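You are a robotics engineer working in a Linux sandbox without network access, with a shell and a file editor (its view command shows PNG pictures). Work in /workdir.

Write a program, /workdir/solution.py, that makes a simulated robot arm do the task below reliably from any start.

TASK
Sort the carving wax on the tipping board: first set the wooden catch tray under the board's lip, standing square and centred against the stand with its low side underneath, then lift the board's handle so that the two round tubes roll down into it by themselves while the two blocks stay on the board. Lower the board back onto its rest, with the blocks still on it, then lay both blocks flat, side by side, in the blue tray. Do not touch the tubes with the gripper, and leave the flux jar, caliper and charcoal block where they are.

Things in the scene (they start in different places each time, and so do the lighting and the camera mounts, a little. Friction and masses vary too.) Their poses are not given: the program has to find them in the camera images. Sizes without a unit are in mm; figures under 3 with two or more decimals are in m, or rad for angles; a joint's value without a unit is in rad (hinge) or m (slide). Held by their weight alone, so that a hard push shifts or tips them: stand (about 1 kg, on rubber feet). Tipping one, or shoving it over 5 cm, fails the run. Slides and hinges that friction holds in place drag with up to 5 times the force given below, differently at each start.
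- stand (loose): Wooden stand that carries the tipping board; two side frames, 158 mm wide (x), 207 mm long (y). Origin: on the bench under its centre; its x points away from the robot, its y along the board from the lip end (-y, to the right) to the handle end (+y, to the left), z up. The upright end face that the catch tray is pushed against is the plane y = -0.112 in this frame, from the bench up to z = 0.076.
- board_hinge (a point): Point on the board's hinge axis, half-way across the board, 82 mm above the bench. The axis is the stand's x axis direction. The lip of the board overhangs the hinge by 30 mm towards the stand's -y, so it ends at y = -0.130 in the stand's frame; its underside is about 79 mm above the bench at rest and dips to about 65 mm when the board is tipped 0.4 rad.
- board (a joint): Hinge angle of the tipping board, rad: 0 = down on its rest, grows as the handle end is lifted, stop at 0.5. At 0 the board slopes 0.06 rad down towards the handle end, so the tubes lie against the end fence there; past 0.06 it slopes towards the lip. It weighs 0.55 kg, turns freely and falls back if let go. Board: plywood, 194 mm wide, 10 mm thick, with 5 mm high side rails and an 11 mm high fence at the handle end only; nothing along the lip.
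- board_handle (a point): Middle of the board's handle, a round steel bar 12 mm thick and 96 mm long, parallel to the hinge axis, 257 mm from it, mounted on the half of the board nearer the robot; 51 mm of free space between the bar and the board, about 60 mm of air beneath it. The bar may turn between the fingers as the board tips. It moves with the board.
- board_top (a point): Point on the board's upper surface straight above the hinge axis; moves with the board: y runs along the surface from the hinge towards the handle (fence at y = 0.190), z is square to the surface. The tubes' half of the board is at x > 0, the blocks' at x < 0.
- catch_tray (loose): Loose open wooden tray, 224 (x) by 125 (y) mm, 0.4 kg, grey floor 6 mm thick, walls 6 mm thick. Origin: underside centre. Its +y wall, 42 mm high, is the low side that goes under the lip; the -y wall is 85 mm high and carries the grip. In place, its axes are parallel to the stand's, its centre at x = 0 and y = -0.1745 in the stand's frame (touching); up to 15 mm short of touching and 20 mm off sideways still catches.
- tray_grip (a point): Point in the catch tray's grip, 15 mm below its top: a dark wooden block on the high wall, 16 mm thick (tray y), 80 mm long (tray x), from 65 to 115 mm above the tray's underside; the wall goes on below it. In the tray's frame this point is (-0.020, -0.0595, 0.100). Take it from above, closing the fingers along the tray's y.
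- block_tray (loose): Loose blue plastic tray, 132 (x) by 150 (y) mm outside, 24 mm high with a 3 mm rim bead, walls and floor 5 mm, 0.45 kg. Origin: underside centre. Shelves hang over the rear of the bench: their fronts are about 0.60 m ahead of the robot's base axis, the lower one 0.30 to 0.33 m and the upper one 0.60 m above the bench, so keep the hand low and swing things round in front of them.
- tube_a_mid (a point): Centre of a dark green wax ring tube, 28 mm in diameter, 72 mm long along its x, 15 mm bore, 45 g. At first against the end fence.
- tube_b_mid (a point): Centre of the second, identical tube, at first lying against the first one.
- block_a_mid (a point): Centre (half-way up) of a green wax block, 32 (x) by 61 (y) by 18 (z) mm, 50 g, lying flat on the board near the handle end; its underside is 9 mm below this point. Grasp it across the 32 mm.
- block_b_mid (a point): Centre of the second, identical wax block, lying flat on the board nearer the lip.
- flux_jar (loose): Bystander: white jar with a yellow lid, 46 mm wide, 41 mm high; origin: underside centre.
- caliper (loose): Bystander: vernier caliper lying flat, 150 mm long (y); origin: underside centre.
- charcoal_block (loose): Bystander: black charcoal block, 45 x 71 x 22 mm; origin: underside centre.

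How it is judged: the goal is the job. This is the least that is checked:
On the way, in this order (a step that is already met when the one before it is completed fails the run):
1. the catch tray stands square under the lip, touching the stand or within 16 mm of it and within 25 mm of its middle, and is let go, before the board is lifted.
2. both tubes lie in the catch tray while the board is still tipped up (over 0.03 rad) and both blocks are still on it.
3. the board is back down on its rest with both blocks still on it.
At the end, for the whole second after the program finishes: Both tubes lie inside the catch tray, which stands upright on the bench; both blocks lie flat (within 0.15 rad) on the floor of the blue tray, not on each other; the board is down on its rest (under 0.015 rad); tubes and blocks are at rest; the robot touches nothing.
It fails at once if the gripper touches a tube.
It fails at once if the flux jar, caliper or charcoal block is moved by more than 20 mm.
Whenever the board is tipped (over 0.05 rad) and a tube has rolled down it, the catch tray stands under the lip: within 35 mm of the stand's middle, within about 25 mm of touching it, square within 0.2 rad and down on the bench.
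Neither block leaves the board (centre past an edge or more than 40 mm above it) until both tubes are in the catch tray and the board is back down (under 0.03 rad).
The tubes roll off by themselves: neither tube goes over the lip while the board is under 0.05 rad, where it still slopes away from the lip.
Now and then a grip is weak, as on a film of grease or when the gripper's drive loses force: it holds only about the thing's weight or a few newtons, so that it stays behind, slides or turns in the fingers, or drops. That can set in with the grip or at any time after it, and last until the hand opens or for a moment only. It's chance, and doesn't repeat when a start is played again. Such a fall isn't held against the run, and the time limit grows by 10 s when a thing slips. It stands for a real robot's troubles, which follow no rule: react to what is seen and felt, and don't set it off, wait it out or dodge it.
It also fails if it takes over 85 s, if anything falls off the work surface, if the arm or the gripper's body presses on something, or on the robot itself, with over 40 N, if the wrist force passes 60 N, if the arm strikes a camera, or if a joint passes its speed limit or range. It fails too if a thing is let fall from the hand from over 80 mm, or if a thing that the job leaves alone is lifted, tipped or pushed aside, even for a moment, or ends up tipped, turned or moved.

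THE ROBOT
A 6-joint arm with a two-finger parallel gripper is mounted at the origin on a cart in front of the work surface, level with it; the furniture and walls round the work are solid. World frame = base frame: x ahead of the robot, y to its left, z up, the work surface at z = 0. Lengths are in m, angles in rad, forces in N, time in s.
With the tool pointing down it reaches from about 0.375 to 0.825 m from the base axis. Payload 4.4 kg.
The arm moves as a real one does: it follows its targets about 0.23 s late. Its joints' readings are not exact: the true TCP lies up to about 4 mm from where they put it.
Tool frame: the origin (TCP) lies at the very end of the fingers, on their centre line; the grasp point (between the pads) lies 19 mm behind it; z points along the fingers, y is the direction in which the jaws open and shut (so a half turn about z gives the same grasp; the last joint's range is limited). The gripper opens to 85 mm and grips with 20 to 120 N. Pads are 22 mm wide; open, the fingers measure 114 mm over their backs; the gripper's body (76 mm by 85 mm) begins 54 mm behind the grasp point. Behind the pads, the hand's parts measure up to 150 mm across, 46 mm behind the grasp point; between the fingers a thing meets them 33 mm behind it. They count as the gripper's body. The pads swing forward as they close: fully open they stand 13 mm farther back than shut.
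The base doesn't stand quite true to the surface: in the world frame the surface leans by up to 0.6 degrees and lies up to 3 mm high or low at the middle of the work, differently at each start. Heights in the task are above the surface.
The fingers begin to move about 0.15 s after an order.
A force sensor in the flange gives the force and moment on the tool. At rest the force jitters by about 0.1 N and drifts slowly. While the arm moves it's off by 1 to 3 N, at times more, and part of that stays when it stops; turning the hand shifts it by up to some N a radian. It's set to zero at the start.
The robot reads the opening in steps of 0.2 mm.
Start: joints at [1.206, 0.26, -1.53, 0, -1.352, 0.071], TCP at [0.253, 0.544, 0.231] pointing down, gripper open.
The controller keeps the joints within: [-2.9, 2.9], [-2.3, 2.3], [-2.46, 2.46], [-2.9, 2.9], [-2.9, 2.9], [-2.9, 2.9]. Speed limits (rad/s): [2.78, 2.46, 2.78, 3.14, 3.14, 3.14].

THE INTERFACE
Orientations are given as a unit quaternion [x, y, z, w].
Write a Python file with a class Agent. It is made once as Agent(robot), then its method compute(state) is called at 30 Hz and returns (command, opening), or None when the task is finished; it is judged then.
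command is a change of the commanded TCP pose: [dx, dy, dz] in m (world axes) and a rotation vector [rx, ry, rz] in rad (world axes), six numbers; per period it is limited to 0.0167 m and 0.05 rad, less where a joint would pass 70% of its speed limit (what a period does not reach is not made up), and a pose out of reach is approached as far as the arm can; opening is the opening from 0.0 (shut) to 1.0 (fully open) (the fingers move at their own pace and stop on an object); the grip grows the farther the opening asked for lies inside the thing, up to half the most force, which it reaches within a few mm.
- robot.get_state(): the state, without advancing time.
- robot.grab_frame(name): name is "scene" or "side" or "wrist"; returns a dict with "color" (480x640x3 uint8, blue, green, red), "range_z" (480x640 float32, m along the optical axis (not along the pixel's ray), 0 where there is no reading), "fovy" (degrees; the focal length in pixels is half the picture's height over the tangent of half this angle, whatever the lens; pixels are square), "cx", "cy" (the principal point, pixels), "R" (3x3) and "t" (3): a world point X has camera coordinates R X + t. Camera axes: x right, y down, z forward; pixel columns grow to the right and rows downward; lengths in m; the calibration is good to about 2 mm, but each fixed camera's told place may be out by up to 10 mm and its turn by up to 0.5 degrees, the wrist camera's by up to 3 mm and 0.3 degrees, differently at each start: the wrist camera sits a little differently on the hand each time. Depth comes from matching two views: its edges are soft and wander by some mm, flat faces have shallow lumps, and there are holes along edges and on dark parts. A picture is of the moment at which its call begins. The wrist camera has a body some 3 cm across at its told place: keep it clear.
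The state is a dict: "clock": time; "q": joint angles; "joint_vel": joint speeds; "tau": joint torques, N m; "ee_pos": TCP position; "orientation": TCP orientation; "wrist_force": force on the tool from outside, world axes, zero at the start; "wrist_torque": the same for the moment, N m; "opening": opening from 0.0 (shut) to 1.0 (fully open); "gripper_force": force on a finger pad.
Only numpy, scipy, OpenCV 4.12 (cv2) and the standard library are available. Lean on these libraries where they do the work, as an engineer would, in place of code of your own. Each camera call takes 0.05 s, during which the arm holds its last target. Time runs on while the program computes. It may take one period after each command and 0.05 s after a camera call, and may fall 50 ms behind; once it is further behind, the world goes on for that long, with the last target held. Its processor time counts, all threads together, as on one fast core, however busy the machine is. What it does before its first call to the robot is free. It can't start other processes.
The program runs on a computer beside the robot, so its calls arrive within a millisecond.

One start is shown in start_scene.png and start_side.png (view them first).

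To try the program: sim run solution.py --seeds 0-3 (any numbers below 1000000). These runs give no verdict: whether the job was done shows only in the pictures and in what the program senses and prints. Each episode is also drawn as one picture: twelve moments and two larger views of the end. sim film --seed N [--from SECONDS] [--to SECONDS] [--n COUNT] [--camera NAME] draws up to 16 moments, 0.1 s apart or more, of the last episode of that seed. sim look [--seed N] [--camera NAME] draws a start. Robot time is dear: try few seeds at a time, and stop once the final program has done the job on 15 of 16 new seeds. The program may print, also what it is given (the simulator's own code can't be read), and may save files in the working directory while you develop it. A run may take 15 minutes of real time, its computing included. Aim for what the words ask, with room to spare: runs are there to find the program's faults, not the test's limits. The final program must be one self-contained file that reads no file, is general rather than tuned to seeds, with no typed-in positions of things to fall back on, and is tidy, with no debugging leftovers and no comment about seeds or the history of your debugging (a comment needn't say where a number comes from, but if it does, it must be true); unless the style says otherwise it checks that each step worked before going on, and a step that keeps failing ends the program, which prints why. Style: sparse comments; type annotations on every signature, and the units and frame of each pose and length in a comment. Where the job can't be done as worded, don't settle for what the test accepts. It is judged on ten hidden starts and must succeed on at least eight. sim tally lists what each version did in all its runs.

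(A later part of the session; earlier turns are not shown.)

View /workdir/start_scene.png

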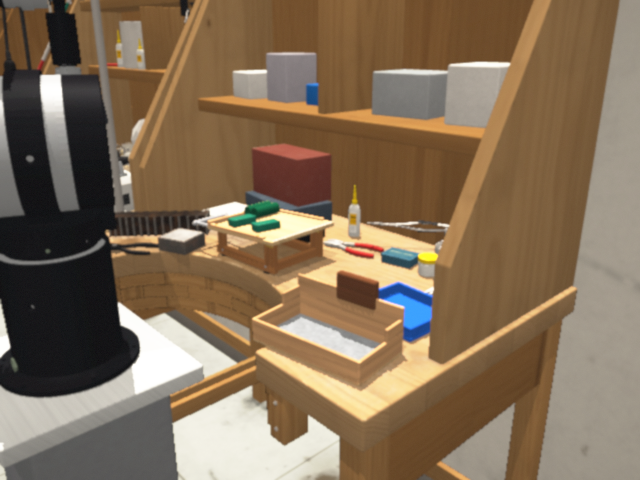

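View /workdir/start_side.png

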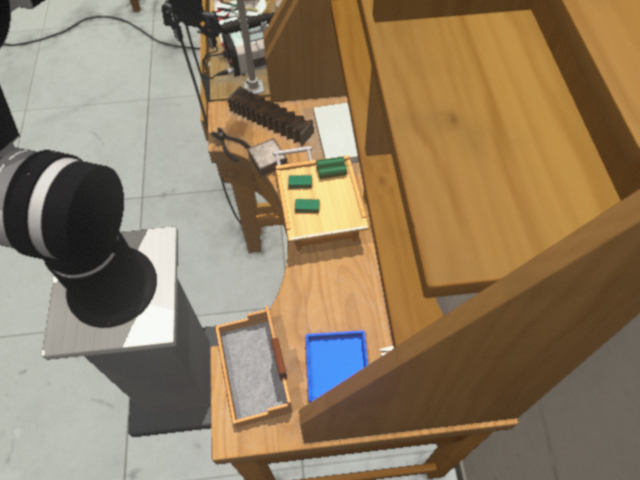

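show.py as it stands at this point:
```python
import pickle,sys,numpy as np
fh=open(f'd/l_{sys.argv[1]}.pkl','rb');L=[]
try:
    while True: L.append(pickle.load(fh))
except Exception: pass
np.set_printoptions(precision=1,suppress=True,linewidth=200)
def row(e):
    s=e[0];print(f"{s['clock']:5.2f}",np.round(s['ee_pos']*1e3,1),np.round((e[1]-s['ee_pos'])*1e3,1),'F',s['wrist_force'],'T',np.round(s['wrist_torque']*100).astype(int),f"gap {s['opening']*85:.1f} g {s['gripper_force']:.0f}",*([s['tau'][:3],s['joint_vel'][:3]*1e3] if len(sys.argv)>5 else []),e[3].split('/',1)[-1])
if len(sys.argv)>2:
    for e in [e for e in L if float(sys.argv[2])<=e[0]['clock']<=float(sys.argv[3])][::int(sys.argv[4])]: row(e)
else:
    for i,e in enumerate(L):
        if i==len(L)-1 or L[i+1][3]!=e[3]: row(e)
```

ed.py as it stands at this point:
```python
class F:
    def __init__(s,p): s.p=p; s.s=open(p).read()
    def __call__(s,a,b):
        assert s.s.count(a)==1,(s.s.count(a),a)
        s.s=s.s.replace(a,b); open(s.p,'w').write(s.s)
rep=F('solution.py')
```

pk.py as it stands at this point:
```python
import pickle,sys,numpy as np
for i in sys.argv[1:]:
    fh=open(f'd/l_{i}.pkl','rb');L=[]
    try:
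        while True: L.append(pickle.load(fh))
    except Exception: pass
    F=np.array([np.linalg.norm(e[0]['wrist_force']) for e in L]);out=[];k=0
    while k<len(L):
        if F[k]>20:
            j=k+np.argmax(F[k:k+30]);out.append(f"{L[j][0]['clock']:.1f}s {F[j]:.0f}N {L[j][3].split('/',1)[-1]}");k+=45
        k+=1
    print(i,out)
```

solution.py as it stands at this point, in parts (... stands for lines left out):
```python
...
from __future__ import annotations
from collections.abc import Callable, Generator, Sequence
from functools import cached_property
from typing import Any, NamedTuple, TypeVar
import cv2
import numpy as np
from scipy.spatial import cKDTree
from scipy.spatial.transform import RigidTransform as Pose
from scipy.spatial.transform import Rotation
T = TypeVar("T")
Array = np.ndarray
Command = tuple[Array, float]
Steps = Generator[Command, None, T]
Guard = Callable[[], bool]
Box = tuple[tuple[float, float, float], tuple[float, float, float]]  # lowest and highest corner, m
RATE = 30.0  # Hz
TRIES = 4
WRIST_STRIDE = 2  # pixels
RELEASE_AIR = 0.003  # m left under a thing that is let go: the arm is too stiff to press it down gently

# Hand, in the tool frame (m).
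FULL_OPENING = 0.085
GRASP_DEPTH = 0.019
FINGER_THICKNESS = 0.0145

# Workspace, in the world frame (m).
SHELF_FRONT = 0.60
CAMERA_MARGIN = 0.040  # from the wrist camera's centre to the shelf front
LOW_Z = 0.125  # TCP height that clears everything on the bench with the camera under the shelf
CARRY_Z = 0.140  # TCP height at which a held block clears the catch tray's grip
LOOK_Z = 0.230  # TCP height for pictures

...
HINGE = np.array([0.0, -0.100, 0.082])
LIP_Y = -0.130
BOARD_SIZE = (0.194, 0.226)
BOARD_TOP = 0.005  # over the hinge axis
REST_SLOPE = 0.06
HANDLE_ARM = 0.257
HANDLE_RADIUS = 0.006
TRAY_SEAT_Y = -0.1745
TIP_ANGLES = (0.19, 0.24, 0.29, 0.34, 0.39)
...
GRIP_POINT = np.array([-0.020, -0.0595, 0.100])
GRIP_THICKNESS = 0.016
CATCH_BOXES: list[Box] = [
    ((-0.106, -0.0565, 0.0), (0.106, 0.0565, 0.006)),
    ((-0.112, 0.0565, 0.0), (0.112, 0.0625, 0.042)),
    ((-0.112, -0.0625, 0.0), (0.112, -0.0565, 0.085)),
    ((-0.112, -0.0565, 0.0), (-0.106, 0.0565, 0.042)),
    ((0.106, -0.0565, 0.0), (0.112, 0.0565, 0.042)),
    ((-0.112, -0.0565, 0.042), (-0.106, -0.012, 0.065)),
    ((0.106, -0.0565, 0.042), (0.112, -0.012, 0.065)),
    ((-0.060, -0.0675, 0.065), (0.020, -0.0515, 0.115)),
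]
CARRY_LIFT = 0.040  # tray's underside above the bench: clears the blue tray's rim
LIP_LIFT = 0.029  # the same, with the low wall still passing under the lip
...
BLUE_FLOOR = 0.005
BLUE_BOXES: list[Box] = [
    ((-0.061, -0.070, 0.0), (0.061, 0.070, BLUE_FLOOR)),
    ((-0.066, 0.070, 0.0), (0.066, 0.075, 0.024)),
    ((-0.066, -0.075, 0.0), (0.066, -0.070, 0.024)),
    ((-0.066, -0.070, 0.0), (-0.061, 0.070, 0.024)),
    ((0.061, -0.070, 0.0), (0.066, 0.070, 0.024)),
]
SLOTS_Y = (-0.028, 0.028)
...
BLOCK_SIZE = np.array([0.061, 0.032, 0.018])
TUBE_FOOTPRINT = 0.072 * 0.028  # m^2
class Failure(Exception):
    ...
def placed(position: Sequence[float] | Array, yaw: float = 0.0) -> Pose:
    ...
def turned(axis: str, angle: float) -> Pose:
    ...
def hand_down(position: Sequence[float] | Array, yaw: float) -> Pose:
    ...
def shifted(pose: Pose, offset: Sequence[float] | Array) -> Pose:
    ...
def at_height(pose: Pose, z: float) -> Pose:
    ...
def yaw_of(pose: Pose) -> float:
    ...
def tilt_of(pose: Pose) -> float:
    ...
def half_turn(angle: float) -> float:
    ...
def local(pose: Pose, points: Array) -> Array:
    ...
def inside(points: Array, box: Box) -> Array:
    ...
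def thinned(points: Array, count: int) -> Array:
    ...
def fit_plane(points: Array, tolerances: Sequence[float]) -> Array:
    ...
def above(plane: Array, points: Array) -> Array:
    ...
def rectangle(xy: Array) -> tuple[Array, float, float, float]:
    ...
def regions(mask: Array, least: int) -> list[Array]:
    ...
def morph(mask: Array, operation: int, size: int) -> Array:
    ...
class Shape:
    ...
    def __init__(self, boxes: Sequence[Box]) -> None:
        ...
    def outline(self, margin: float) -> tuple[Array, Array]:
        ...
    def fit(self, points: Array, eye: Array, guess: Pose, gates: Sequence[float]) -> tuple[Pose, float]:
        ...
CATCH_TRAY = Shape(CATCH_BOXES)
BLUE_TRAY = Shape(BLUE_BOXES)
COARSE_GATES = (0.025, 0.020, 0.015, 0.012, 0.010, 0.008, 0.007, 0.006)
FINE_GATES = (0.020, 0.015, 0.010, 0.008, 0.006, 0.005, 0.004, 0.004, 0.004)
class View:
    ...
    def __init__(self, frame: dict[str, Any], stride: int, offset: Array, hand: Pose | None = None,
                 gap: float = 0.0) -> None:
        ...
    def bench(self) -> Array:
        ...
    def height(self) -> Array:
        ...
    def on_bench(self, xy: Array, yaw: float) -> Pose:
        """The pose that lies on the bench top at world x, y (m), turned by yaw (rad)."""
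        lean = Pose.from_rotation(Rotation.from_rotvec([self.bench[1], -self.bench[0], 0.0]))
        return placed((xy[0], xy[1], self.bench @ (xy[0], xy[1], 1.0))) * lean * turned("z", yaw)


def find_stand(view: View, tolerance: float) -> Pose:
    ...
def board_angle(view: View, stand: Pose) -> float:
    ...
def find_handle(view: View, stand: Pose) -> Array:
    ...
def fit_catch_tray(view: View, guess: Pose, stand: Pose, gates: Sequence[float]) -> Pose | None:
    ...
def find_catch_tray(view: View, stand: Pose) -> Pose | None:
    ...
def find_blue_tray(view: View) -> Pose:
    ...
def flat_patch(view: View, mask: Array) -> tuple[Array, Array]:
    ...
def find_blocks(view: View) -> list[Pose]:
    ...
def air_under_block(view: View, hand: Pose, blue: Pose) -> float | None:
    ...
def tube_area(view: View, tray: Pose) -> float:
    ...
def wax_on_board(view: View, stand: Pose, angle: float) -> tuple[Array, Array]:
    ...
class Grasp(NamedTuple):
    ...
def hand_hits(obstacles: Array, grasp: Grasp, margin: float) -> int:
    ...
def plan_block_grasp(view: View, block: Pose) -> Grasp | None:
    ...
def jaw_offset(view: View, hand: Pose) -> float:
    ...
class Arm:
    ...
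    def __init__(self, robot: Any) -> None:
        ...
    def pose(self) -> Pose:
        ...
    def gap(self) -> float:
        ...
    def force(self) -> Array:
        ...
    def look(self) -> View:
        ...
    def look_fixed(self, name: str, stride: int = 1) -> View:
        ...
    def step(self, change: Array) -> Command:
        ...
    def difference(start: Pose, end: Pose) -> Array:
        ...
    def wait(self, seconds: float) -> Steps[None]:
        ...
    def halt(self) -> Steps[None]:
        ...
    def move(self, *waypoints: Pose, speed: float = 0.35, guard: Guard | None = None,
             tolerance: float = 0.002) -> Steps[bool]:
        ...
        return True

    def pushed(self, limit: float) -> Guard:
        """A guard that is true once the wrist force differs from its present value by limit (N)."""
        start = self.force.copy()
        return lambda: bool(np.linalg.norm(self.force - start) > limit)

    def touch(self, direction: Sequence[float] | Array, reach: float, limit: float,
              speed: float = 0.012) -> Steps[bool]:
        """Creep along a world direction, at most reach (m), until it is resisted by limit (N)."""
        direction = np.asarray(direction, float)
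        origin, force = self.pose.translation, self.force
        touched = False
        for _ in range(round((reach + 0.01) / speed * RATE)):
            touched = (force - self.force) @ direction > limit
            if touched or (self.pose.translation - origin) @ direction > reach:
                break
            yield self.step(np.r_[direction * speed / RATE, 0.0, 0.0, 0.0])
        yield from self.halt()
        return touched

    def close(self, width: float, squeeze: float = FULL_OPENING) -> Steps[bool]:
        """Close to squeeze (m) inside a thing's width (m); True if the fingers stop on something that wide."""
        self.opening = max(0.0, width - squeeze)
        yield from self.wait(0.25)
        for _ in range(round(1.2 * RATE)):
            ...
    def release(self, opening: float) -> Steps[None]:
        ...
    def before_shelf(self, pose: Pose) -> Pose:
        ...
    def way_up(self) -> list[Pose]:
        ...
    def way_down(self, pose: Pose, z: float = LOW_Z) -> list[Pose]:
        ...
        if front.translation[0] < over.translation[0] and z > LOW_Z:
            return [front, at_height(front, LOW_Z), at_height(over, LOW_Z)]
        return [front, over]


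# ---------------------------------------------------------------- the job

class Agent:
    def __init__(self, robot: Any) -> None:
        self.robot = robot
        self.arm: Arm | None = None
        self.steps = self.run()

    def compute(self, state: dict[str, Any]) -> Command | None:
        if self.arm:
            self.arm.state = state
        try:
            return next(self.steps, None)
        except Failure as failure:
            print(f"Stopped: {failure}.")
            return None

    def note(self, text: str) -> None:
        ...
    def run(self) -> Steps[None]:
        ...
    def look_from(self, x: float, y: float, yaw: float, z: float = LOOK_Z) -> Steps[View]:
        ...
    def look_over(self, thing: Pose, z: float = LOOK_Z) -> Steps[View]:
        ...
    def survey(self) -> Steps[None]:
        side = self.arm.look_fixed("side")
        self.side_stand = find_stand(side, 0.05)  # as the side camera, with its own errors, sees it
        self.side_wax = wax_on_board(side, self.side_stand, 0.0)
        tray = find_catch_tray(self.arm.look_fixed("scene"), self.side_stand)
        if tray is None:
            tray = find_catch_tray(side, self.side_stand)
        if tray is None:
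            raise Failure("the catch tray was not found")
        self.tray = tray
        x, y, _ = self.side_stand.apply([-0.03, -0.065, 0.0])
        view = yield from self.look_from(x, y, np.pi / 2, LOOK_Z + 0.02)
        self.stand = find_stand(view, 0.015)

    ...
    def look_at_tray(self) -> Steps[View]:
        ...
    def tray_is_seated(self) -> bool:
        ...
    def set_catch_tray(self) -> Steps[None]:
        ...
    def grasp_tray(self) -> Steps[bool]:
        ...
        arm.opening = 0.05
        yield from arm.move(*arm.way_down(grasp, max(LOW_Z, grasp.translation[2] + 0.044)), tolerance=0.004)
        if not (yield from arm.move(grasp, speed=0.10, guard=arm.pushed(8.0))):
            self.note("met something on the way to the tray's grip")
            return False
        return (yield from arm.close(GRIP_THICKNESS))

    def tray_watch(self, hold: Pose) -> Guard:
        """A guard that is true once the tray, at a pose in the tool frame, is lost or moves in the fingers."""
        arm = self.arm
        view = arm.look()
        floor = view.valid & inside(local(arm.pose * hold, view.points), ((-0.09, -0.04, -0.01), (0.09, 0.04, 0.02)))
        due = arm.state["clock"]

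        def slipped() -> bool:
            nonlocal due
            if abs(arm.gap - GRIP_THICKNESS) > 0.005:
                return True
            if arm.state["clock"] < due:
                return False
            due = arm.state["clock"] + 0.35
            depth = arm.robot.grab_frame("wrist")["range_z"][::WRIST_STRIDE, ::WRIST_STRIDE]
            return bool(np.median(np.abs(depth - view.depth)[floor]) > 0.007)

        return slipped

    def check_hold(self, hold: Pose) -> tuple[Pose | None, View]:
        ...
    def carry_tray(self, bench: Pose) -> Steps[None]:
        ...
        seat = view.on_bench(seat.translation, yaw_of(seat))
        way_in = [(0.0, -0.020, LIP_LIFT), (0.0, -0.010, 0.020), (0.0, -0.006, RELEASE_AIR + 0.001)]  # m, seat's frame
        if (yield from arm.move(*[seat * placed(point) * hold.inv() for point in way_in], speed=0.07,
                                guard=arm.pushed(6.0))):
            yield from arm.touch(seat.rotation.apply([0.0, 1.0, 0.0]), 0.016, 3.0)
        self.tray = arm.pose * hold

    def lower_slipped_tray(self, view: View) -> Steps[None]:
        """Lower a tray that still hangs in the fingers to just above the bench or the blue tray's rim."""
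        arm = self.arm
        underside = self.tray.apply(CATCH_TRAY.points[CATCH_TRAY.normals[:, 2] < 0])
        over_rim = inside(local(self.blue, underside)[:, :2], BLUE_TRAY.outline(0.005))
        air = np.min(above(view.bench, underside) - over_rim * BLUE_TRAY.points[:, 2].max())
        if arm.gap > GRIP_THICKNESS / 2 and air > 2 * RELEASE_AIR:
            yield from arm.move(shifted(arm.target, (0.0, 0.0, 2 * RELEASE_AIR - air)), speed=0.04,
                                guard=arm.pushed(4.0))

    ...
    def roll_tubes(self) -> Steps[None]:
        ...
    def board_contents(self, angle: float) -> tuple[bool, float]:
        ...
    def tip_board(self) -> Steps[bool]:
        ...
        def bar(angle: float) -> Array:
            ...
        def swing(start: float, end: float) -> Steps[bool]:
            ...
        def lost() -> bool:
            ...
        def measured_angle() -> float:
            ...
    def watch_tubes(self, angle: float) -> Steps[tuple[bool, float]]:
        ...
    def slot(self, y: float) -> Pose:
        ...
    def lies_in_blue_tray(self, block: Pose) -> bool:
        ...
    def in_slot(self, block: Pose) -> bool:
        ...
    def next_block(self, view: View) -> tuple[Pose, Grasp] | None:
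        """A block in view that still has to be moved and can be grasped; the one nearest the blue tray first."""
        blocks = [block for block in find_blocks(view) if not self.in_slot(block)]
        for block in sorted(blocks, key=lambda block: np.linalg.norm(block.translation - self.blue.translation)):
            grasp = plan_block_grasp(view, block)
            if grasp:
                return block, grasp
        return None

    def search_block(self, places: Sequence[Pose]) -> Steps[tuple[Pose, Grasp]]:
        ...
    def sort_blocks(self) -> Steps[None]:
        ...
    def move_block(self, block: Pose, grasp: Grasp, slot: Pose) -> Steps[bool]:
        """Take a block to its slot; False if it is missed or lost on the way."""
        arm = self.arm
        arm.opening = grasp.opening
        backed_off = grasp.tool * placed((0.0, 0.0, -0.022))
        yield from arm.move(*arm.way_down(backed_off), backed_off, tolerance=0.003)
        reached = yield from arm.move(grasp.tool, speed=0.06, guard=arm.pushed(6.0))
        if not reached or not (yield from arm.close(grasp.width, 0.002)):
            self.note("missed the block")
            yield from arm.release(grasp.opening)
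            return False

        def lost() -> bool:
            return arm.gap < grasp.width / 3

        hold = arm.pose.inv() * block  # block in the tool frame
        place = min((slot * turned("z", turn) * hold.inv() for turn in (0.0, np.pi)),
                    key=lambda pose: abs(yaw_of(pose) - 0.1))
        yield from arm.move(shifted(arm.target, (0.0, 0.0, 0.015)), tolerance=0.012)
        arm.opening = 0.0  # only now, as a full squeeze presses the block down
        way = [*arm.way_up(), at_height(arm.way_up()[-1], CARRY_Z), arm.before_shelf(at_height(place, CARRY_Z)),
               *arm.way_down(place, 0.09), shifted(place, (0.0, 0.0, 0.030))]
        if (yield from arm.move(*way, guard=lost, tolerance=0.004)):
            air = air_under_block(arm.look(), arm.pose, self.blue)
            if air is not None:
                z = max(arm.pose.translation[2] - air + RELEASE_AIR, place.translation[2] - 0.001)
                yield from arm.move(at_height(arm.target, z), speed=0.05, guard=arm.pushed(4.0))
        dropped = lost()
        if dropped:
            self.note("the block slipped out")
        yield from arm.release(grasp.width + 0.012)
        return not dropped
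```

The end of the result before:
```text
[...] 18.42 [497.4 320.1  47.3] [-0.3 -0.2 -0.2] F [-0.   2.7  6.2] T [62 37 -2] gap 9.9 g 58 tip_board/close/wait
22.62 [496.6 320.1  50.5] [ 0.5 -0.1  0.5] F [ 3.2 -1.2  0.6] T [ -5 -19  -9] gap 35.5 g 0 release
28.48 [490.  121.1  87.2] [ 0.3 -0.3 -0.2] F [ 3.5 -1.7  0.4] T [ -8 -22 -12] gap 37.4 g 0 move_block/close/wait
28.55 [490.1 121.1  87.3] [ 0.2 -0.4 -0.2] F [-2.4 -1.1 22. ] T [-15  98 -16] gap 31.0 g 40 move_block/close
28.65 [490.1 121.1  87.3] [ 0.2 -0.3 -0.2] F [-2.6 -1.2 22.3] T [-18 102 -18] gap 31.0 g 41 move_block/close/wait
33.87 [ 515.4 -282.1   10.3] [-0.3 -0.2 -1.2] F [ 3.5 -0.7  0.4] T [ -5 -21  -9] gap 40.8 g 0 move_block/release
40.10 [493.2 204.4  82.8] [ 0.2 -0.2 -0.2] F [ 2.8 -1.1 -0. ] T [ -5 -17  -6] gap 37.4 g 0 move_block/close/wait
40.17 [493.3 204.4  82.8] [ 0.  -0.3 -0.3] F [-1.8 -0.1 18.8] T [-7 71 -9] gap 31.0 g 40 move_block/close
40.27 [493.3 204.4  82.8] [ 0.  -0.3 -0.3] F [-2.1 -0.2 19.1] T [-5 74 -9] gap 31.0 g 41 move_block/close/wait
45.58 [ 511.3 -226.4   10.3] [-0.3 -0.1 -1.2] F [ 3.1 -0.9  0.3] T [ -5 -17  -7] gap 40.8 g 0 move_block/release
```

```bash
cd /workdir; python3 show.py 6594 8.4 10.9 4; python3 - <<'E'
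from ed import *
def between(a,b): i=rep.s.index(a); return rep.s[i:rep.s.index(b,i)]
rep(between("    def tray_watch","    def lower_slipped_tray"),'''    def tray_watch(self, force_limit: float) -> Guard:
        """A guard that is true once the held tray is lost, moves in the fingers or meets force_limit (N)."""
        arm = self.arm
        view, bumped = arm.look(), arm.pushed(force_limit)
        floor = view.valid & inside(local(self.tray, view.points), ((-0.09, -0.04, -0.01), (0.09, 0.04, 0.02)))
        due = arm.state["clock"] + 0.2

        def disturbed() -> bool:
            nonlocal due
            if abs(arm.gap - GRIP_THICKNESS) > 0.005 or bumped():
                return True
            if arm.state["clock"] < due:
                return False
            due = arm.state["clock"] + 0.3
            depth = arm.robot.grab_frame("wrist")["range_z"][::WRIST_STRIDE, ::WRIST_STRIDE]
            return bool(np.median(np.abs(depth - view.depth)[floor]) > 0.007)

        return disturbed

    def move_tray(self, poses: Sequence[Pose], speed: float, force_limit: float) -> Steps[View | None]:
        """Take the held tray through poses at a speed (m/s) and measure it again.

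        Returns that picture; or, if the tray slipped or met force_limit (N), puts it down and returns None.
        """
        arm = self.arm
        hold = arm.pose.inv() * self.tray  # tray in the tool frame
        arrived = yield from arm.move(*[pose * hold.inv() for pose in poses], speed=speed,
                                      guard=self.tray_watch(force_limit), tolerance=0.003)
        if not arrived:
            yield from arm.wait(0.3)
        view = arm.look()
        expected = arm.pose * hold
        seen = fit_catch_tray(view, expected, self.stand, (0.04, 0.03) + FINE_GATES)
        self.tray = expected if seen is None else seen
        slip = expected.inv() * self.tray
        slide = np.linalg.norm(slip.apply(GRIP_POINT) - GRIP_POINT)
        if arrived and seen is not None and slip.rotation.magnitude() < 0.06 and slide < 0.008:
            return view
        self.note("the catch tray slipped or met something")
        if seen is not None:
            yield from self.lower_slipped_tray(view)
        return None

    def carry_tray(self, bench: Pose) -> Steps[None]:
        """Carry the held tray from its pose on the bench to the stand and push it home, unless it slips."""
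        arm = self.arm
        seat = self.stand * placed((0.0, TRAY_SEAT_Y, 0.0))
        under_lip = local(self.stand, self.tray.apply(CATCH_TRAY.points))[:, 1].max() > LIP_Y - 0.005
        lift = LIP_LIFT if under_lip else CARRY_LIFT
        if not (yield from self.move_tray([bench * placed((0.0, 0.0, lift))], 0.25, 45.0)):
            return
        view = yield from self.move_tray([seat * placed((0.0, -lift, lift))], 0.30, 22.0)
        if not view:
            return
        seat = view.on_bench(seat.translation, yaw_of(seat))
        way_in = [(0.0, -0.020, LIP_LIFT), (0.0, -0.010, 0.020), (0.0, -0.007, RELEASE_AIR + 0.001)]  # m, seat's frame
        if (yield from self.move_tray([seat * placed(point) for point in way_in], 0.07, 6.0)):
            hold = arm.pose.inv() * self.tray  # tray in the tool frame
            yield from arm.touch(seat.rotation.apply([0.0, 1.0, 0.0]), 0.016, 3.0)
            self.tray = arm.pose * hold

''')
rep("arm.close(grasp.width, 0.002))","arm.close(grasp.width, LIGHT_SQUEEZE))")
rep("FINGER_THICKNESS = 0.0145\n","FINGER_THICKNESS = 0.0145\nLIGHT_SQUEEZE = 0.001  # ordered inside a block's width while it is near a surface\n")
rep('''        if (yield from arm.move(*way, guard=lost, tolerance=0.004)):
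''','''        if (yield from arm.move(*way, guard=lost, tolerance=0.004)):
            arm.opening = grasp.width - LIGHT_SQUEEZE
''')
rep('''class Agent:
    def __init__''','''class Agent:
    # Poses in the world frame (m), as last measured.
    stand: Pose
    tray: Pose  # the catch tray
    blue: Pose
    side_stand: Pose  # the stand where the side camera, with its own errors, sees it
    side_wax: tuple[Array, Array]  # wax_on_board for that camera at the start

    def __init__''')
rep("  # as the side camera, with its own errors, sees it\n","\n")
rep("if grasp:\n                return block, grasp","if grasp and tilt_of(block) < 0.6:\n                return block, grasp")
rep('''    def touch(self, direction: Sequence[float] | Array, reach: float, limit: float,
              speed: float = 0.012) -> Steps[bool]:
        """Creep along a world direction, at most reach (m), until it is resisted by limit (N)."""
        direction = np.asarray(direction, float)
        origin, force = self.pose.translation, self.force
        touched = False
        for _ in range(round((reach + 0.01) / speed * RATE)):
            touched = (force - self.force) @ direction > limit
            if touched or (self.pose.translation - origin) @ direction > reach:
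                break
            yield self.step(np.r_[direction * speed / RATE, 0.0, 0.0, 0.0])
        yield from self.halt()
        return touched
''','''    def touch(self, direction: Array, reach: float, limit: float) -> Steps[None]:
        """Creep along a world direction, at most reach (m), until it is resisted by limit (N)."""
        speed = 0.012  # m/s
        origin, force = self.pose.translation, self.force
        for _ in range(round((reach + 0.01) / speed * RATE)):
            if (force - self.force) @ direction > limit or (self.pose.translation - origin) @ direction > reach:
                break
            yield self.step(np.r_[direction * speed / RATE, 0.0, 0.0, 0.0])
        yield from self.halt()
''')
rep('''        return placed((xy[0], xy[1], self.bench @ (xy[0], xy[1], 1.0)))''','''        return placed((xy[0], xy[1], self.bench @ (xy[0], xy[1], 1.0)))''')
E
cat solution.py tail.py > dev.py; sim run dev.py --seeds 9-12 | tee o.txt; python3 pk.py $(grep -oP '^\s+id \K\d+' o.txt); sed -n '/^class Agent/,$p' solution.py
```

```text
 8.45 [ 389.7 -307.4  125.7] [ 8.  16.7 -1.5] F [-0.4  0.5 -4.5] T [-10 -17   0] gap 15.0 g 59 carry_tray/move
 8.58 [ 394.8 -300.8  125.7] [12.9 28.1 -1.6] F [-0.4  0.3 -3.3] T [-14 -12   1] gap 15.0 g 59 carry_tray/move
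 8.72 [ 402.8 -290.   125.9] [16.9 38.9 -1.9] F [ 0.  -0.9 -5. ] T [-19 -14   1] gap 15.0 g 59 carry_tray/move
 8.90 [ 414.8 -268.1  126. ] [18.1 40.7 -2. ] F [-0.2 -0.7 -4.2] T [-15 -12   1] gap 15.0 g 59 carry_tray/move
 9.03 [ 424.3 -250.5  126.3] [22.4 47.9 -2.5] F [ 0.1 -0.4 -3.5] T [ -8 -14  -1] gap 15.0 g 53 carry_tray/move
 9.22 [ 439.8 -221.3  126.5] [-2.9 -2.7 -1.3] F [ 2.1  0.4 -5.2] T [ 11 -34  -9] gap 14.8 g 63 carry_tray/move/halt
 9.35 [ 442.3 -216.3  126.4] [-15.2 -29.2  -0. ] F [ 1.   0.3 -4.3] T [  3 -24  -7] gap 14.8 g 63 carry_tray/move/halt
 9.48 [ 437.  -226.7  126.4] [-10.  -18.8  -0. ] F [ 0.2 -1.4 -4. ] T [-17 -10   1] gap 14.8 g 63 carry_tray/wait
 9.62 [ 431.2 -237.6  126.4] [-4.1 -7.8 -0. ] F [-0.1 -0.4 -3.8] T [-22  -7   2] gap 14.8 g 63 carry_tray/wait
 9.80 [ 428.6 -242.2  126.4] [-1.6 -3.3 -2.6] F [ 0.2 -0.6 -4.3] T [-16 -12   0] gap 14.8 g 63 carry_tray/lower_slipped_tray/move
 9.93 [ 428.  -243.4  126.4] [-0.9 -2.1 -5.2] F [ 0.6 -0.8 -4.2] T [-15 -13   1] gap 14.8 g 63 carry_tray/lower_slipped_tray/move
10.07 [ 427.5 -244.1  126.3] [-0.4 -1.4 -5. ] F [ 0.7 -0.4 -3.8] T [-16 -13  -1] gap 14.8 g 63 carry_tray/lower_slipped_tray/move
10.20 [ 428.2 -244.9  124.9] [-1.1 -0.5 -3.7] F [ 0.1 -0.7 -4.8] T [-16 -14  -1] gap 14.8 g 63 carry_tray/lower_slipped_tray/move
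10.33 [ 428.3 -245.2  123.5] [-1.3 -0.2 -2.2] F [ 0.2 -0.5 -4.4] T [-15 -12   0] gap 14.8 g 63 carry_tray/lower_slipped_tray/move
10.47 [ 428.6 -245.4  123.1] [-1.5 -0.  -1.8] F [ 0.1 -0.3 -4.1] T [-15 -12  -1] gap 14.8 g 63 carry_tray/lower_slipped_tray/move
10.60 [ 428.3 -245.8  122.9] [-1.2  0.4 -1.6] F [ 0.4 -0.5 -4.1] T [-15 -14  -1] gap 14.8 g 63 carry_tray/lower_slipped_tray/move
10.73 [ 427.2 -245.3  121.9] [-0.1 -0.1 -0.6] F [ 0.2 -0.8 -4.1] T [-15 -11  -1] gap 14.8 g 63 release
10.87 [ 427.  -245.2  121.7] [ 0.1 -0.2 -0.4] F [-1.9  1.   0.1] T [13 15  0] gap 25.6 g 0 release
seed 9: ran (48.18 s, 0.17 s of it while the program computed)
  peaks (forces smoothed over 0.04 s; joint_speed as a share of its limit): {'wrist_N': 22.9, 'joint_speed': 0.43}
  printed:
    id 8023
     14.7 s  catch tray: 1 mm off centre, -0 mm from the stand, turned -0.001 rad
     21.1 s  board tipped to 0.19 rad, tubes gone
     25.4 s  board at -0.040 rad, 1.9 tubes' worth of wax in the catch tray
     35.5 s  1 of 2 blocks lie in the blue tray
     46.8 s  2 of 2 blocks lie in the blue tray
     46.8 s  done: tubes in the catch tray, board down, blocks in the blue tray
    room behind tray mm 71 stand [ 0.535  0.132 -0.004] 0.05 blue [ 0.516 -0.255  0.   ] 0.01
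seed 10: ran (48.61 s, 0.21 s of it while the program computed)
  peaks (forces smoothed over 0.04 s; joint_speed as a share of its limit): {'wrist_N': 23.56, 'joint_speed': 0.43}
  printed:
    id 2509
     14.9 s  catch tray: 1 mm off centre, -4 mm from the stand, turned -0.003 rad
     21.5 s  board tipped to 0.19 rad, tubes gone
     25.8 s  board at -0.009 rad, 1.9 tubes' worth of wax in the catch tray
     36.0 s  1 of 2 blocks lie in the blue tray
     47.2 s  2 of 2 blocks lie in the blue tray
     47.2 s  done: tubes in the catch tray, board down, blocks in the blue tray
    room behind tray mm 74 stand [ 0.536  0.124 -0.002] -0.048 blue [ 0.507 -0.265 -0.001] 0.03
seed 11: ran (47.75 s, 0.05 s of it while the program computed)
  peaks (forces smoothed over 0.04 s; joint_speed as a share of its limit): {'wrist_N': 18.69, 'joint_speed': 0.45}
  printed:
    id 2255
     14.5 s  catch tray: 0 mm off centre, -2 mm from the stand, turned -0.004 rad
     21.0 s  board tipped to 0.19 rad, tubes gone
     25.4 s  board at -0.000 rad, 2.0 tubes' worth of wax in the catch tray
     35.4 s  1 of 2 blocks lie in the blue tray
     46.4 s  2 of 2 blocks lie in the blue tray
     46.4 s  done: tubes in the catch tray, board down, blocks in the blue tray
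    room behind tray mm 83 stand [ 0.523  0.141 -0.006] -0.068 blue [ 0.502 -0.261 -0.002] 0.06
seed 12: ran (48.01 s, 0.14 s of it while the program computed)
  peaks (forces smoothed over 0.04 s; joint_speed as a share of its limit): {'wrist_N': 22.83, 'joint_speed': 0.45}
  printed:
    id 8427
     14.4 s  catch tray: -1 mm off centre, 0 mm from the stand, turned -0.002 rad
     21.1 s  board tipped to 0.19 rad, tubes gone
     25.4 s  board at -0.008 rad, 2.0 tubes' worth of wax in the catch tray
     35.5 s  1 of 2 blocks lie in the blue tray
     46.6 s  2 of 2 blocks lie in the blue tray
     46.6 s  done: tubes in the catch tray, board down, blocks in the blue tray
    room behind tray mm 107 stand [ 0.524  0.172 -0.   ] -0.044 blue [ 0.5   -0.253  0.003] 0.08
seed 9 drawn, picture: /workdir/pics/film_43_9.png
seed 10 drawn, picture: /workdir/pics/film_43_10.png
seed 11 drawn, picture: /workdir/pics/film_43_11.png
seed 12 drawn, picture: /workdir/pics/film_43_12.png
4 run
8023 ['7.0s 26N grasp_tray/close/wait']
2509 ['7.1s 24N carry_tray/move_tray/move']
2255 ['7.0s 21N grasp_tray/close']
8427 ['6.9s 23N grasp_tray/close/wait']
class Agent:
    # Poses in the world frame (m), as last measured.
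    stand: Pose
    tray: Pose  # the catch tray
    blue: Pose
    side_stand: Pose  # the stand where the side camera, with its own errors, sees it
    side_wax: tuple[Array, Array]  # wax_on_board for that camera at the start

    def __init__(self, robot: Any) -> None:
        self.robot = robot
        self.arm: Arm | None = None
        self.steps = self.run()

    def compute(self, state: dict[str, Any]) -> Command | None:
        if self.arm:
            self.arm.state = state
        try:
            return next(self.steps, None)
        except Failure as failure:
            print(f"Stopped: {failure}.")
            return None

    def note(self, text: str) -> None:
        print(f"{self.arm.state['clock']:5.1f} s  {text}")

    def run(self) -> Steps[None]:
        self.arm = Arm(self.robot)
        yield from self.survey()
        yield from self.set_catch_tray()
        yield from self.roll_tubes()
        yield from self.sort_blocks()
        self.note("done: tubes in the catch tray, board down, blocks in the blue tray")

    def look_from(self, x: float, y: float, yaw: float, z: float = LOOK_Z) -> Steps[View]:
        """Take a wrist picture with the TCP at, or drawn back from, a world position (m)."""
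        arm = self.arm
        yield from arm.move(*arm.way_up(), arm.before_shelf(hand_down((x, y, z), yaw)), tolerance=0.004)
        return arm.look()

    def look_over(self, thing: Pose, z: float = LOOK_Z) -> Steps[View]:
        """Take a wrist picture from over a thing, with the TCP at the height z (m) and the camera leading."""
        x, y, _ = thing.translation
        return (yield from self.look_from(x - 0.04, y, 0.0, z))

    def survey(self) -> Steps[None]:
        side = self.arm.look_fixed("side")
        self.side_stand = find_stand(side, 0.05)
        self.side_wax = wax_on_board(side, self.side_stand, 0.0)
        tray = find_catch_tray(self.arm.look_fixed("scene"), self.side_stand)
        if tray is None:
            tray = find_catch_tray(side, self.side_stand)
        if tray is None:
            raise Failure("the catch tray was not found")
        self.tray = tray
        x, y, _ = self.side_stand.apply([-0.03, -0.065, 0.0])
        view = yield from self.look_from(x, y, np.pi / 2, LOOK_Z + 0.02)
        self.stand = find_stand(view, 0.015)

    # ---- catch tray

    def look_at_tray(self) -> Steps[View]:
        """Look down on the catch tray where it was last known to be, and measure its pose."""
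        x, y, _ = self.tray.apply([-0.03, -0.05, 0.0])
        view = yield from self.look_from(x, y, yaw_of(self.tray), LOOK_Z + 0.01)
        tray = fit_catch_tray(view, self.tray, self.stand, FINE_GATES)
        if tray is None:
            tray = find_catch_tray(view, self.stand)
        if tray is None:
            raise Failure("the catch tray was lost from sight")
        self.tray = tray
        return view

    def tray_is_seated(self) -> bool:
        seat = self.stand.inv() * self.tray
        x, y, z = seat.translation
        self.note(f"catch tray: {1000 * x:.0f} mm off centre, {1000 * (TRAY_SEAT_Y - y):.0f} mm from the stand, "
                  f"turned {yaw_of(seat):.3f} rad")
        return abs(x) < 0.012 and abs(y - TRAY_SEAT_Y) < 0.008 and abs(z) < 0.008 \
            and abs(yaw_of(seat)) < 0.05 and tilt_of(seat) < 0.04

    def set_catch_tray(self) -> Steps[None]:
        view = yield from self.look_at_tray()
        self.blue = find_blue_tray(view)
        for _ in range(TRIES):
            if (yield from self.grasp_tray()):
                yield from self.carry_tray(view.on_bench(self.tray.translation, yaw_of(self.tray)))
            yield from self.arm.release(0.05)
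            view = yield from self.look_at_tray()
            if self.tray_is_seated():
                self.blue = find_blue_tray(view)
                return
        raise Failure("the catch tray could not be set under the lip")

    def grasp_tray(self) -> Steps[bool]:
        arm = self.arm
        grasp = self.tray * hand_down(GRIP_POINT - (0.0, 0.0, GRASP_DEPTH), 0.0)
        arm.opening = 0.05
        yield from arm.move(*arm.way_down(grasp, max(LOW_Z, grasp.translation[2] + 0.044)), tolerance=0.004)
        if not (yield from arm.move(grasp, speed=0.10, guard=arm.pushed(8.0))):
            self.note("met something on the way to the tray's grip")
            return False
        return (yield from arm.close(GRIP_THICKNESS))

    def tray_watch(self, force_limit: float) -> Guard:
        """A guard that is true once the held tray is lost, moves in the fingers or meets force_limit (N)."""
        arm = self.arm
        view, bumped = arm.look(), arm.pushed(force_limit)
        floor = view.valid & inside(local(self.tray, view.points), ((-0.09, -0.04, -0.01), (0.09, 0.04, 0.02)))
        due = arm.state["clock"] + 0.2

        def disturbed() -> bool:
            nonlocal due
            if abs(arm.gap - GRIP_THICKNESS) > 0.005 or bumped():
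                return True
            if arm.state["clock"] < due:
                return False
            due = arm.state["clock"] + 0.3
            depth = arm.robot.grab_frame("wrist")["range_z"][::WRIST_STRIDE, ::WRIST_STRIDE]
            return bool(np.median(np.abs(depth - view.depth)[floor]) > 0.007)

        return disturbed

    def move_tray(self, poses: Sequence[Pose], speed: float, force_limit: float) -> Steps[View | None]:
        """Take the held tray through poses at a speed (m/s) and measure it again.

        Returns that picture; or, if the tray slipped or met force_limit (N), puts it down and returns None.
        """
        arm = self.arm
        hold = arm.pose.inv() * self.tray  # tray in the tool frame
        arrived = yield from arm.move(*[pose * hold.inv() for pose in poses], speed=speed,
                                      guard=self.tray_watch(force_limit), tolerance=0.003)
        if not arrived:
            yield from arm.wait(0.3)
        view = arm.look()
        expected = arm.pose * hold
        seen = fit_catch_tray(view, expected, self.stand, (0.04, 0.03) + FINE_GATES)
        self.tray = expected if seen is None else seen
        slip = expected.inv() * self.tray
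        slide = np.linalg.norm(slip.apply(GRIP_POINT) - GRIP_POINT)
        if arrived and seen is not None and slip.rotation.magnitude() < 0.06 and slide < 0.008:
            return view
        self.note("the catch tray slipped or met something")
        if seen is not None:
            yield from self.lower_slipped_tray(view)
        return None

    def carry_tray(self, bench: Pose) -> Steps[None]:
        """Carry the held tray from its pose on the bench to the stand and push it home, unless it slips."""
        arm = self.arm
        seat = self.stand * placed((0.0, TRAY_SEAT_Y, 0.0))
        under_lip = local(self.stand, self.tray.apply(CATCH_TRAY.points))[:, 1].max() > LIP_Y - 0.005
        lift = LIP_LIFT if under_lip else CARRY_LIFT
        if not (yield from self.move_tray([bench * placed((0.0, 0.0, lift))], 0.25, 45.0)):
            return
        view = yield from self.move_tray([seat * placed((0.0, -lift, lift))], 0.30, 22.0)
        if not view:
            return
        seat = view.on_bench(seat.translation, yaw_of(seat))
        way_in = [(0.0, -0.020, LIP_LIFT), (0.0, -0.010, 0.020), (0.0, -0.007, RELEASE_AIR + 0.001)]  # m, seat's frame
        if (yield from self.move_tray([seat * placed(point) for point in way_in], 0.07, 6.0)):
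            hold = arm.pose.inv() * self.tray  # tray in the tool frame
            yield from arm.touch(seat.rotation.apply([0.0, 1.0, 0.0]), 0.016, 3.0)
            self.tray = arm.pose * hold

    def lower_slipped_tray(self, view: View) -> Steps[None]:
        """Lower a tray that still hangs in the fingers to just above the bench or the blue tray's rim."""
        arm = self.arm
        underside = self.tray.apply(CATCH_TRAY.points[CATCH_TRAY.normals[:, 2] < 0])
        over_rim = inside(local(self.blue, underside)[:, :2], BLUE_TRAY.outline(0.005))
        air = np.min(above(view.bench, underside) - over_rim * BLUE_TRAY.points[:, 2].max())
        if arm.gap > GRIP_THICKNESS / 2 and air > 2 * RELEASE_AIR:
            yield from arm.move(shifted(arm.target, (0.0, 0.0, 2 * RELEASE_AIR - air)), speed=0.04,
                                guard=arm.pushed(4.0))

    # ---- board

    def roll_tubes(self) -> Steps[None]:
        for _ in range(TRIES):
            rolled = yield from self.tip_board()
            yield from self.arm.release(0.04)
            if not rolled:
                continue
            view = yield from self.look_over(self.tray)
            angle = board_angle(view, view.on_bench(self.stand.translation, yaw_of(self.stand)))
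            tubes = tube_area(view, self.tray) / TUBE_FOOTPRINT
            self.note(f"board at {angle:.3f} rad, {tubes:.1f} tubes' worth of wax in the catch tray")
            if angle < 0.035 and tubes > 1.4:
                return
        raise Failure("could not get both tubes into the catch tray and the board back on its rest")

    def board_contents(self, angle: float) -> tuple[bool, float]:
        """Whether a tube is on the board, and how far the blocks have slid (m), by the side camera."""
        before, before_area = self.side_wax
        now, now_area = wax_on_board(self.arm.look_fixed("side", 2), self.side_stand, angle)
        lane = 0.015  # x in the board's frame (m) beyond which all wax is tube
        blocks_before, blocks_now = before[before[:, 0] < -lane], now[now[:, 0] < -lane]
        if len(blocks_now) < 10:
            raise Failure("the blocks are no longer seen on the board")
        tubes = now_area[now[:, 0] > lane].sum() > 0.12 * before_area[before[:, 0] > lane].sum()
        return bool(tubes), float(blocks_before[:, 1].mean() - blocks_now[:, 1].mean())

    def tip_board(self) -> Steps[bool]:
        """Tip the board by its handle until the tubes are gone and lower it; False if they were not seen to go."""
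        arm = self.arm
        yaw = yaw_of(self.stand)
        x, y, _ = self.stand.apply([-0.045, HINGE[1] + HANDLE_ARM, 0.0])
        arm.opening = 0.04
        handle = find_handle((yield from self.look_from(x, y, yaw, 0.16)), self.stand)
        grasp = hand_down(handle - (0.0, 0.0, GRASP_DEPTH), yaw)
        yield from arm.move(*arm.way_down(grasp, handle[2] + 0.02), tolerance=0.004)
        if not (yield from arm.move(grasp, speed=0.10, guard=arm.pushed(8.0))) \
                or not (yield from arm.close(2 * HANDLE_RADIUS)):
            self.note("missed the handle")
            return False
        hinge = self.stand * placed(HINGE)
        at_rest = board_angle(arm.look(), self.stand)

        def bar(angle: float) -> Array:
            """Middle of the bar (world, m) at a board angle (rad)."""
            return (hinge * turned("x", angle) * hinge.inv()).apply(handle)

        def swing(start: float, end: float) -> Steps[bool]:
            """Take the bar round the hinge from the board's present angle to another (rad)."""
            hand, strained = at_height(arm.target, arm.pose.translation[2]), arm.pushed(18.0)
            angles = np.linspace(start, end, 2 + int(abs(end - start) / 0.11))[1:]
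            return (yield from arm.move(*[shifted(hand, bar(angle) - bar(start)) for angle in angles], speed=0.07,
                                        guard=lambda: lost() or strained()))

        def lost() -> bool:
            return arm.gap < HANDLE_RADIUS

        def measured_angle() -> float:
            return board_angle(arm.look(), self.stand) - at_rest

        angle, rolled = 0.0, False
        for goal in TIP_ANGLES:
            if not (yield from swing(angle, goal)):
                break
            angle = measured_angle()
            rolled, slid = yield from self.watch_tubes(angle)
            angle = measured_angle()
            rolled = rolled and angle > 0.08
            self.note(f"board tipped to {angle:.2f} rad, tubes {'gone' if rolled else 'not gone'}")
            if rolled or lost() or slid > 0.015:
                break
        for goal in (0.07, RELEASE_AIR / HANDLE_ARM):
            angle = measured_angle()
            if angle > goal and not lost():
                yield from swing(angle, goal)
        if lost():
            self.note("the handle slipped out")
        return rolled

    def watch_tubes(self, angle: float) -> Steps[tuple[bool, float]]:
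        """Give the tubes time to roll off and land; returns whether they have, and the blocks' slide (m)."""
        deadline = self.arm.state["clock"] + 1.6
        while True:
            tubes, slid = self.board_contents(angle)
            yield from self.arm.wait(0.1 if tubes else 0.5)
            if not tubes or slid > 0.015 or self.arm.state["clock"] > deadline:
                return not tubes, slid

    # ---- blocks

    def slot(self, y: float) -> Pose:
        """A block's place on the blue tray's floor, at y (m) in the tray's frame."""
        return self.blue * placed((0.0, y, BLUE_FLOOR + BLOCK_SIZE[2] / 2))

    def lies_in_blue_tray(self, block: Pose) -> bool:
        own = local(self.slot(0.0), block.translation)
        return bool(inside(own, ((-0.05, -0.06, -0.006), (0.05, 0.06, 0.006)))) and tilt_of(block) < 0.12

    def in_slot(self, block: Pose) -> bool:
        return self.lies_in_blue_tray(block) and abs(half_turn(yaw_of(block) - yaw_of(self.blue))) < 0.25 \
            and min(np.linalg.norm(local(self.slot(y), block.translation)) for y in SLOTS_Y) < 0.012

    def next_block(self, view: View) -> tuple[Pose, Grasp] | None:
        """A block in view that still has to be moved and can be grasped; the one nearest the blue tray first."""
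        blocks = [block for block in find_blocks(view) if not self.in_slot(block)]
        for block in sorted(blocks, key=lambda block: np.linalg.norm(block.translation - self.blue.translation)):
            grasp = plan_block_grasp(view, block)
            if grasp and tilt_of(block) < 0.6:
                return block, grasp
        return None

    def search_block(self, places: Sequence[Pose]) -> Steps[tuple[Pose, Grasp]]:
        """Look over the places in turn for a block to move, and plan its grasp from straight above."""
        for place in places:
            choice = self.next_block((yield from self.look_over(place)))
            if choice and abs(choice[0].translation[1] - place.translation[1]) > 0.06:
                choice = self.next_block((yield from self.look_over(choice[0])))
            if choice:
                return choice
        raise Failure("no block was found that can be grasped")

    def sort_blocks(self) -> Steps[None]:
        laid: list[Pose] = []
        places = [self.stand, self.tray, self.blue]
        for _ in range(2 + TRIES):
            block, grasp = yield from self.search_block(places)
            laid = [other for other in laid if np.linalg.norm(other.translation - block.translation) > 0.02]
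            slot = max((self.slot(y) for y in SLOTS_Y), key=lambda pose: min(
                (np.linalg.norm(pose.translation - other.translation) for other in laid), default=0.0))
            places = [self.stand, self.tray, self.blue]
            if not (yield from self.move_block(block, grasp, slot)):
                places.sort(key=lambda place: abs(place.translation[1] - self.arm.pose.translation[1]))
                if places[0] is not self.blue:
                    continue
            view = yield from self.look_over(self.blue, LOOK_Z - 0.04)
            laid = [block for block in find_blocks(view) if self.lies_in_blue_tray(block)]
            self.note(f"{len(laid)} of 2 blocks lie in the blue tray")
            if self.next_block(view):
                places = [self.blue, self.tray, self.stand]
            elif len(laid) == 2:
                return
        raise Failure("the blocks could not both be laid in the blue tray")

    def move_block(self, block: Pose, grasp: Grasp, slot: Pose) -> Steps[bool]:
        """Take a block to its slot; False if it is missed or lost on the way."""
        arm = self.arm
        arm.opening = grasp.opening
        backed_off = grasp.tool * placed((0.0, 0.0, -0.022))
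        yield from arm.move(*arm.way_down(backed_off), backed_off, tolerance=0.003)
        reached = yield from arm.move(grasp.tool, speed=0.06, guard=arm.pushed(6.0))
        if not reached or not (yield from arm.close(grasp.width, LIGHT_SQUEEZE)):
            self.note("missed the block")
            yield from arm.release(grasp.opening)
            return False

        def lost() -> bool:
            return arm.gap < grasp.width / 3

        hold = arm.pose.inv() * block  # block in the tool frame
        place = min((slot * turned("z", turn) * hold.inv() for turn in (0.0, np.pi)),
                    key=lambda pose: abs(yaw_of(pose) - 0.1))
        yield from arm.move(shifted(arm.target, (0.0, 0.0, 0.015)), tolerance=0.012)
        arm.opening = 0.0  # only now, as a full squeeze presses the block down
        way = [*arm.way_up(), at_height(arm.way_up()[-1], CARRY_Z), arm.before_shelf(at_height(place, CARRY_Z)),
               *arm.way_down(place, 0.09), shifted(place, (0.0, 0.0, 0.030))]
        if (yield from arm.move(*way, guard=lost, tolerance=0.004)):
            arm.opening = grasp.width - LIGHT_SQUEEZE
            air = air_under_block(arm.look(), arm.pose, self.blue)
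            if air is not None:
                z = max(arm.pose.translation[2] - air + RELEASE_AIR, place.translation[2] - 0.001)
                yield from arm.move(at_height(arm.target, z), speed=0.05, guard=arm.pushed(4.0))
        dropped = lost()
        if dropped:
            self.note("the block slipped out")
        yield from arm.release(grasp.width + 0.012)
        return not dropped
```

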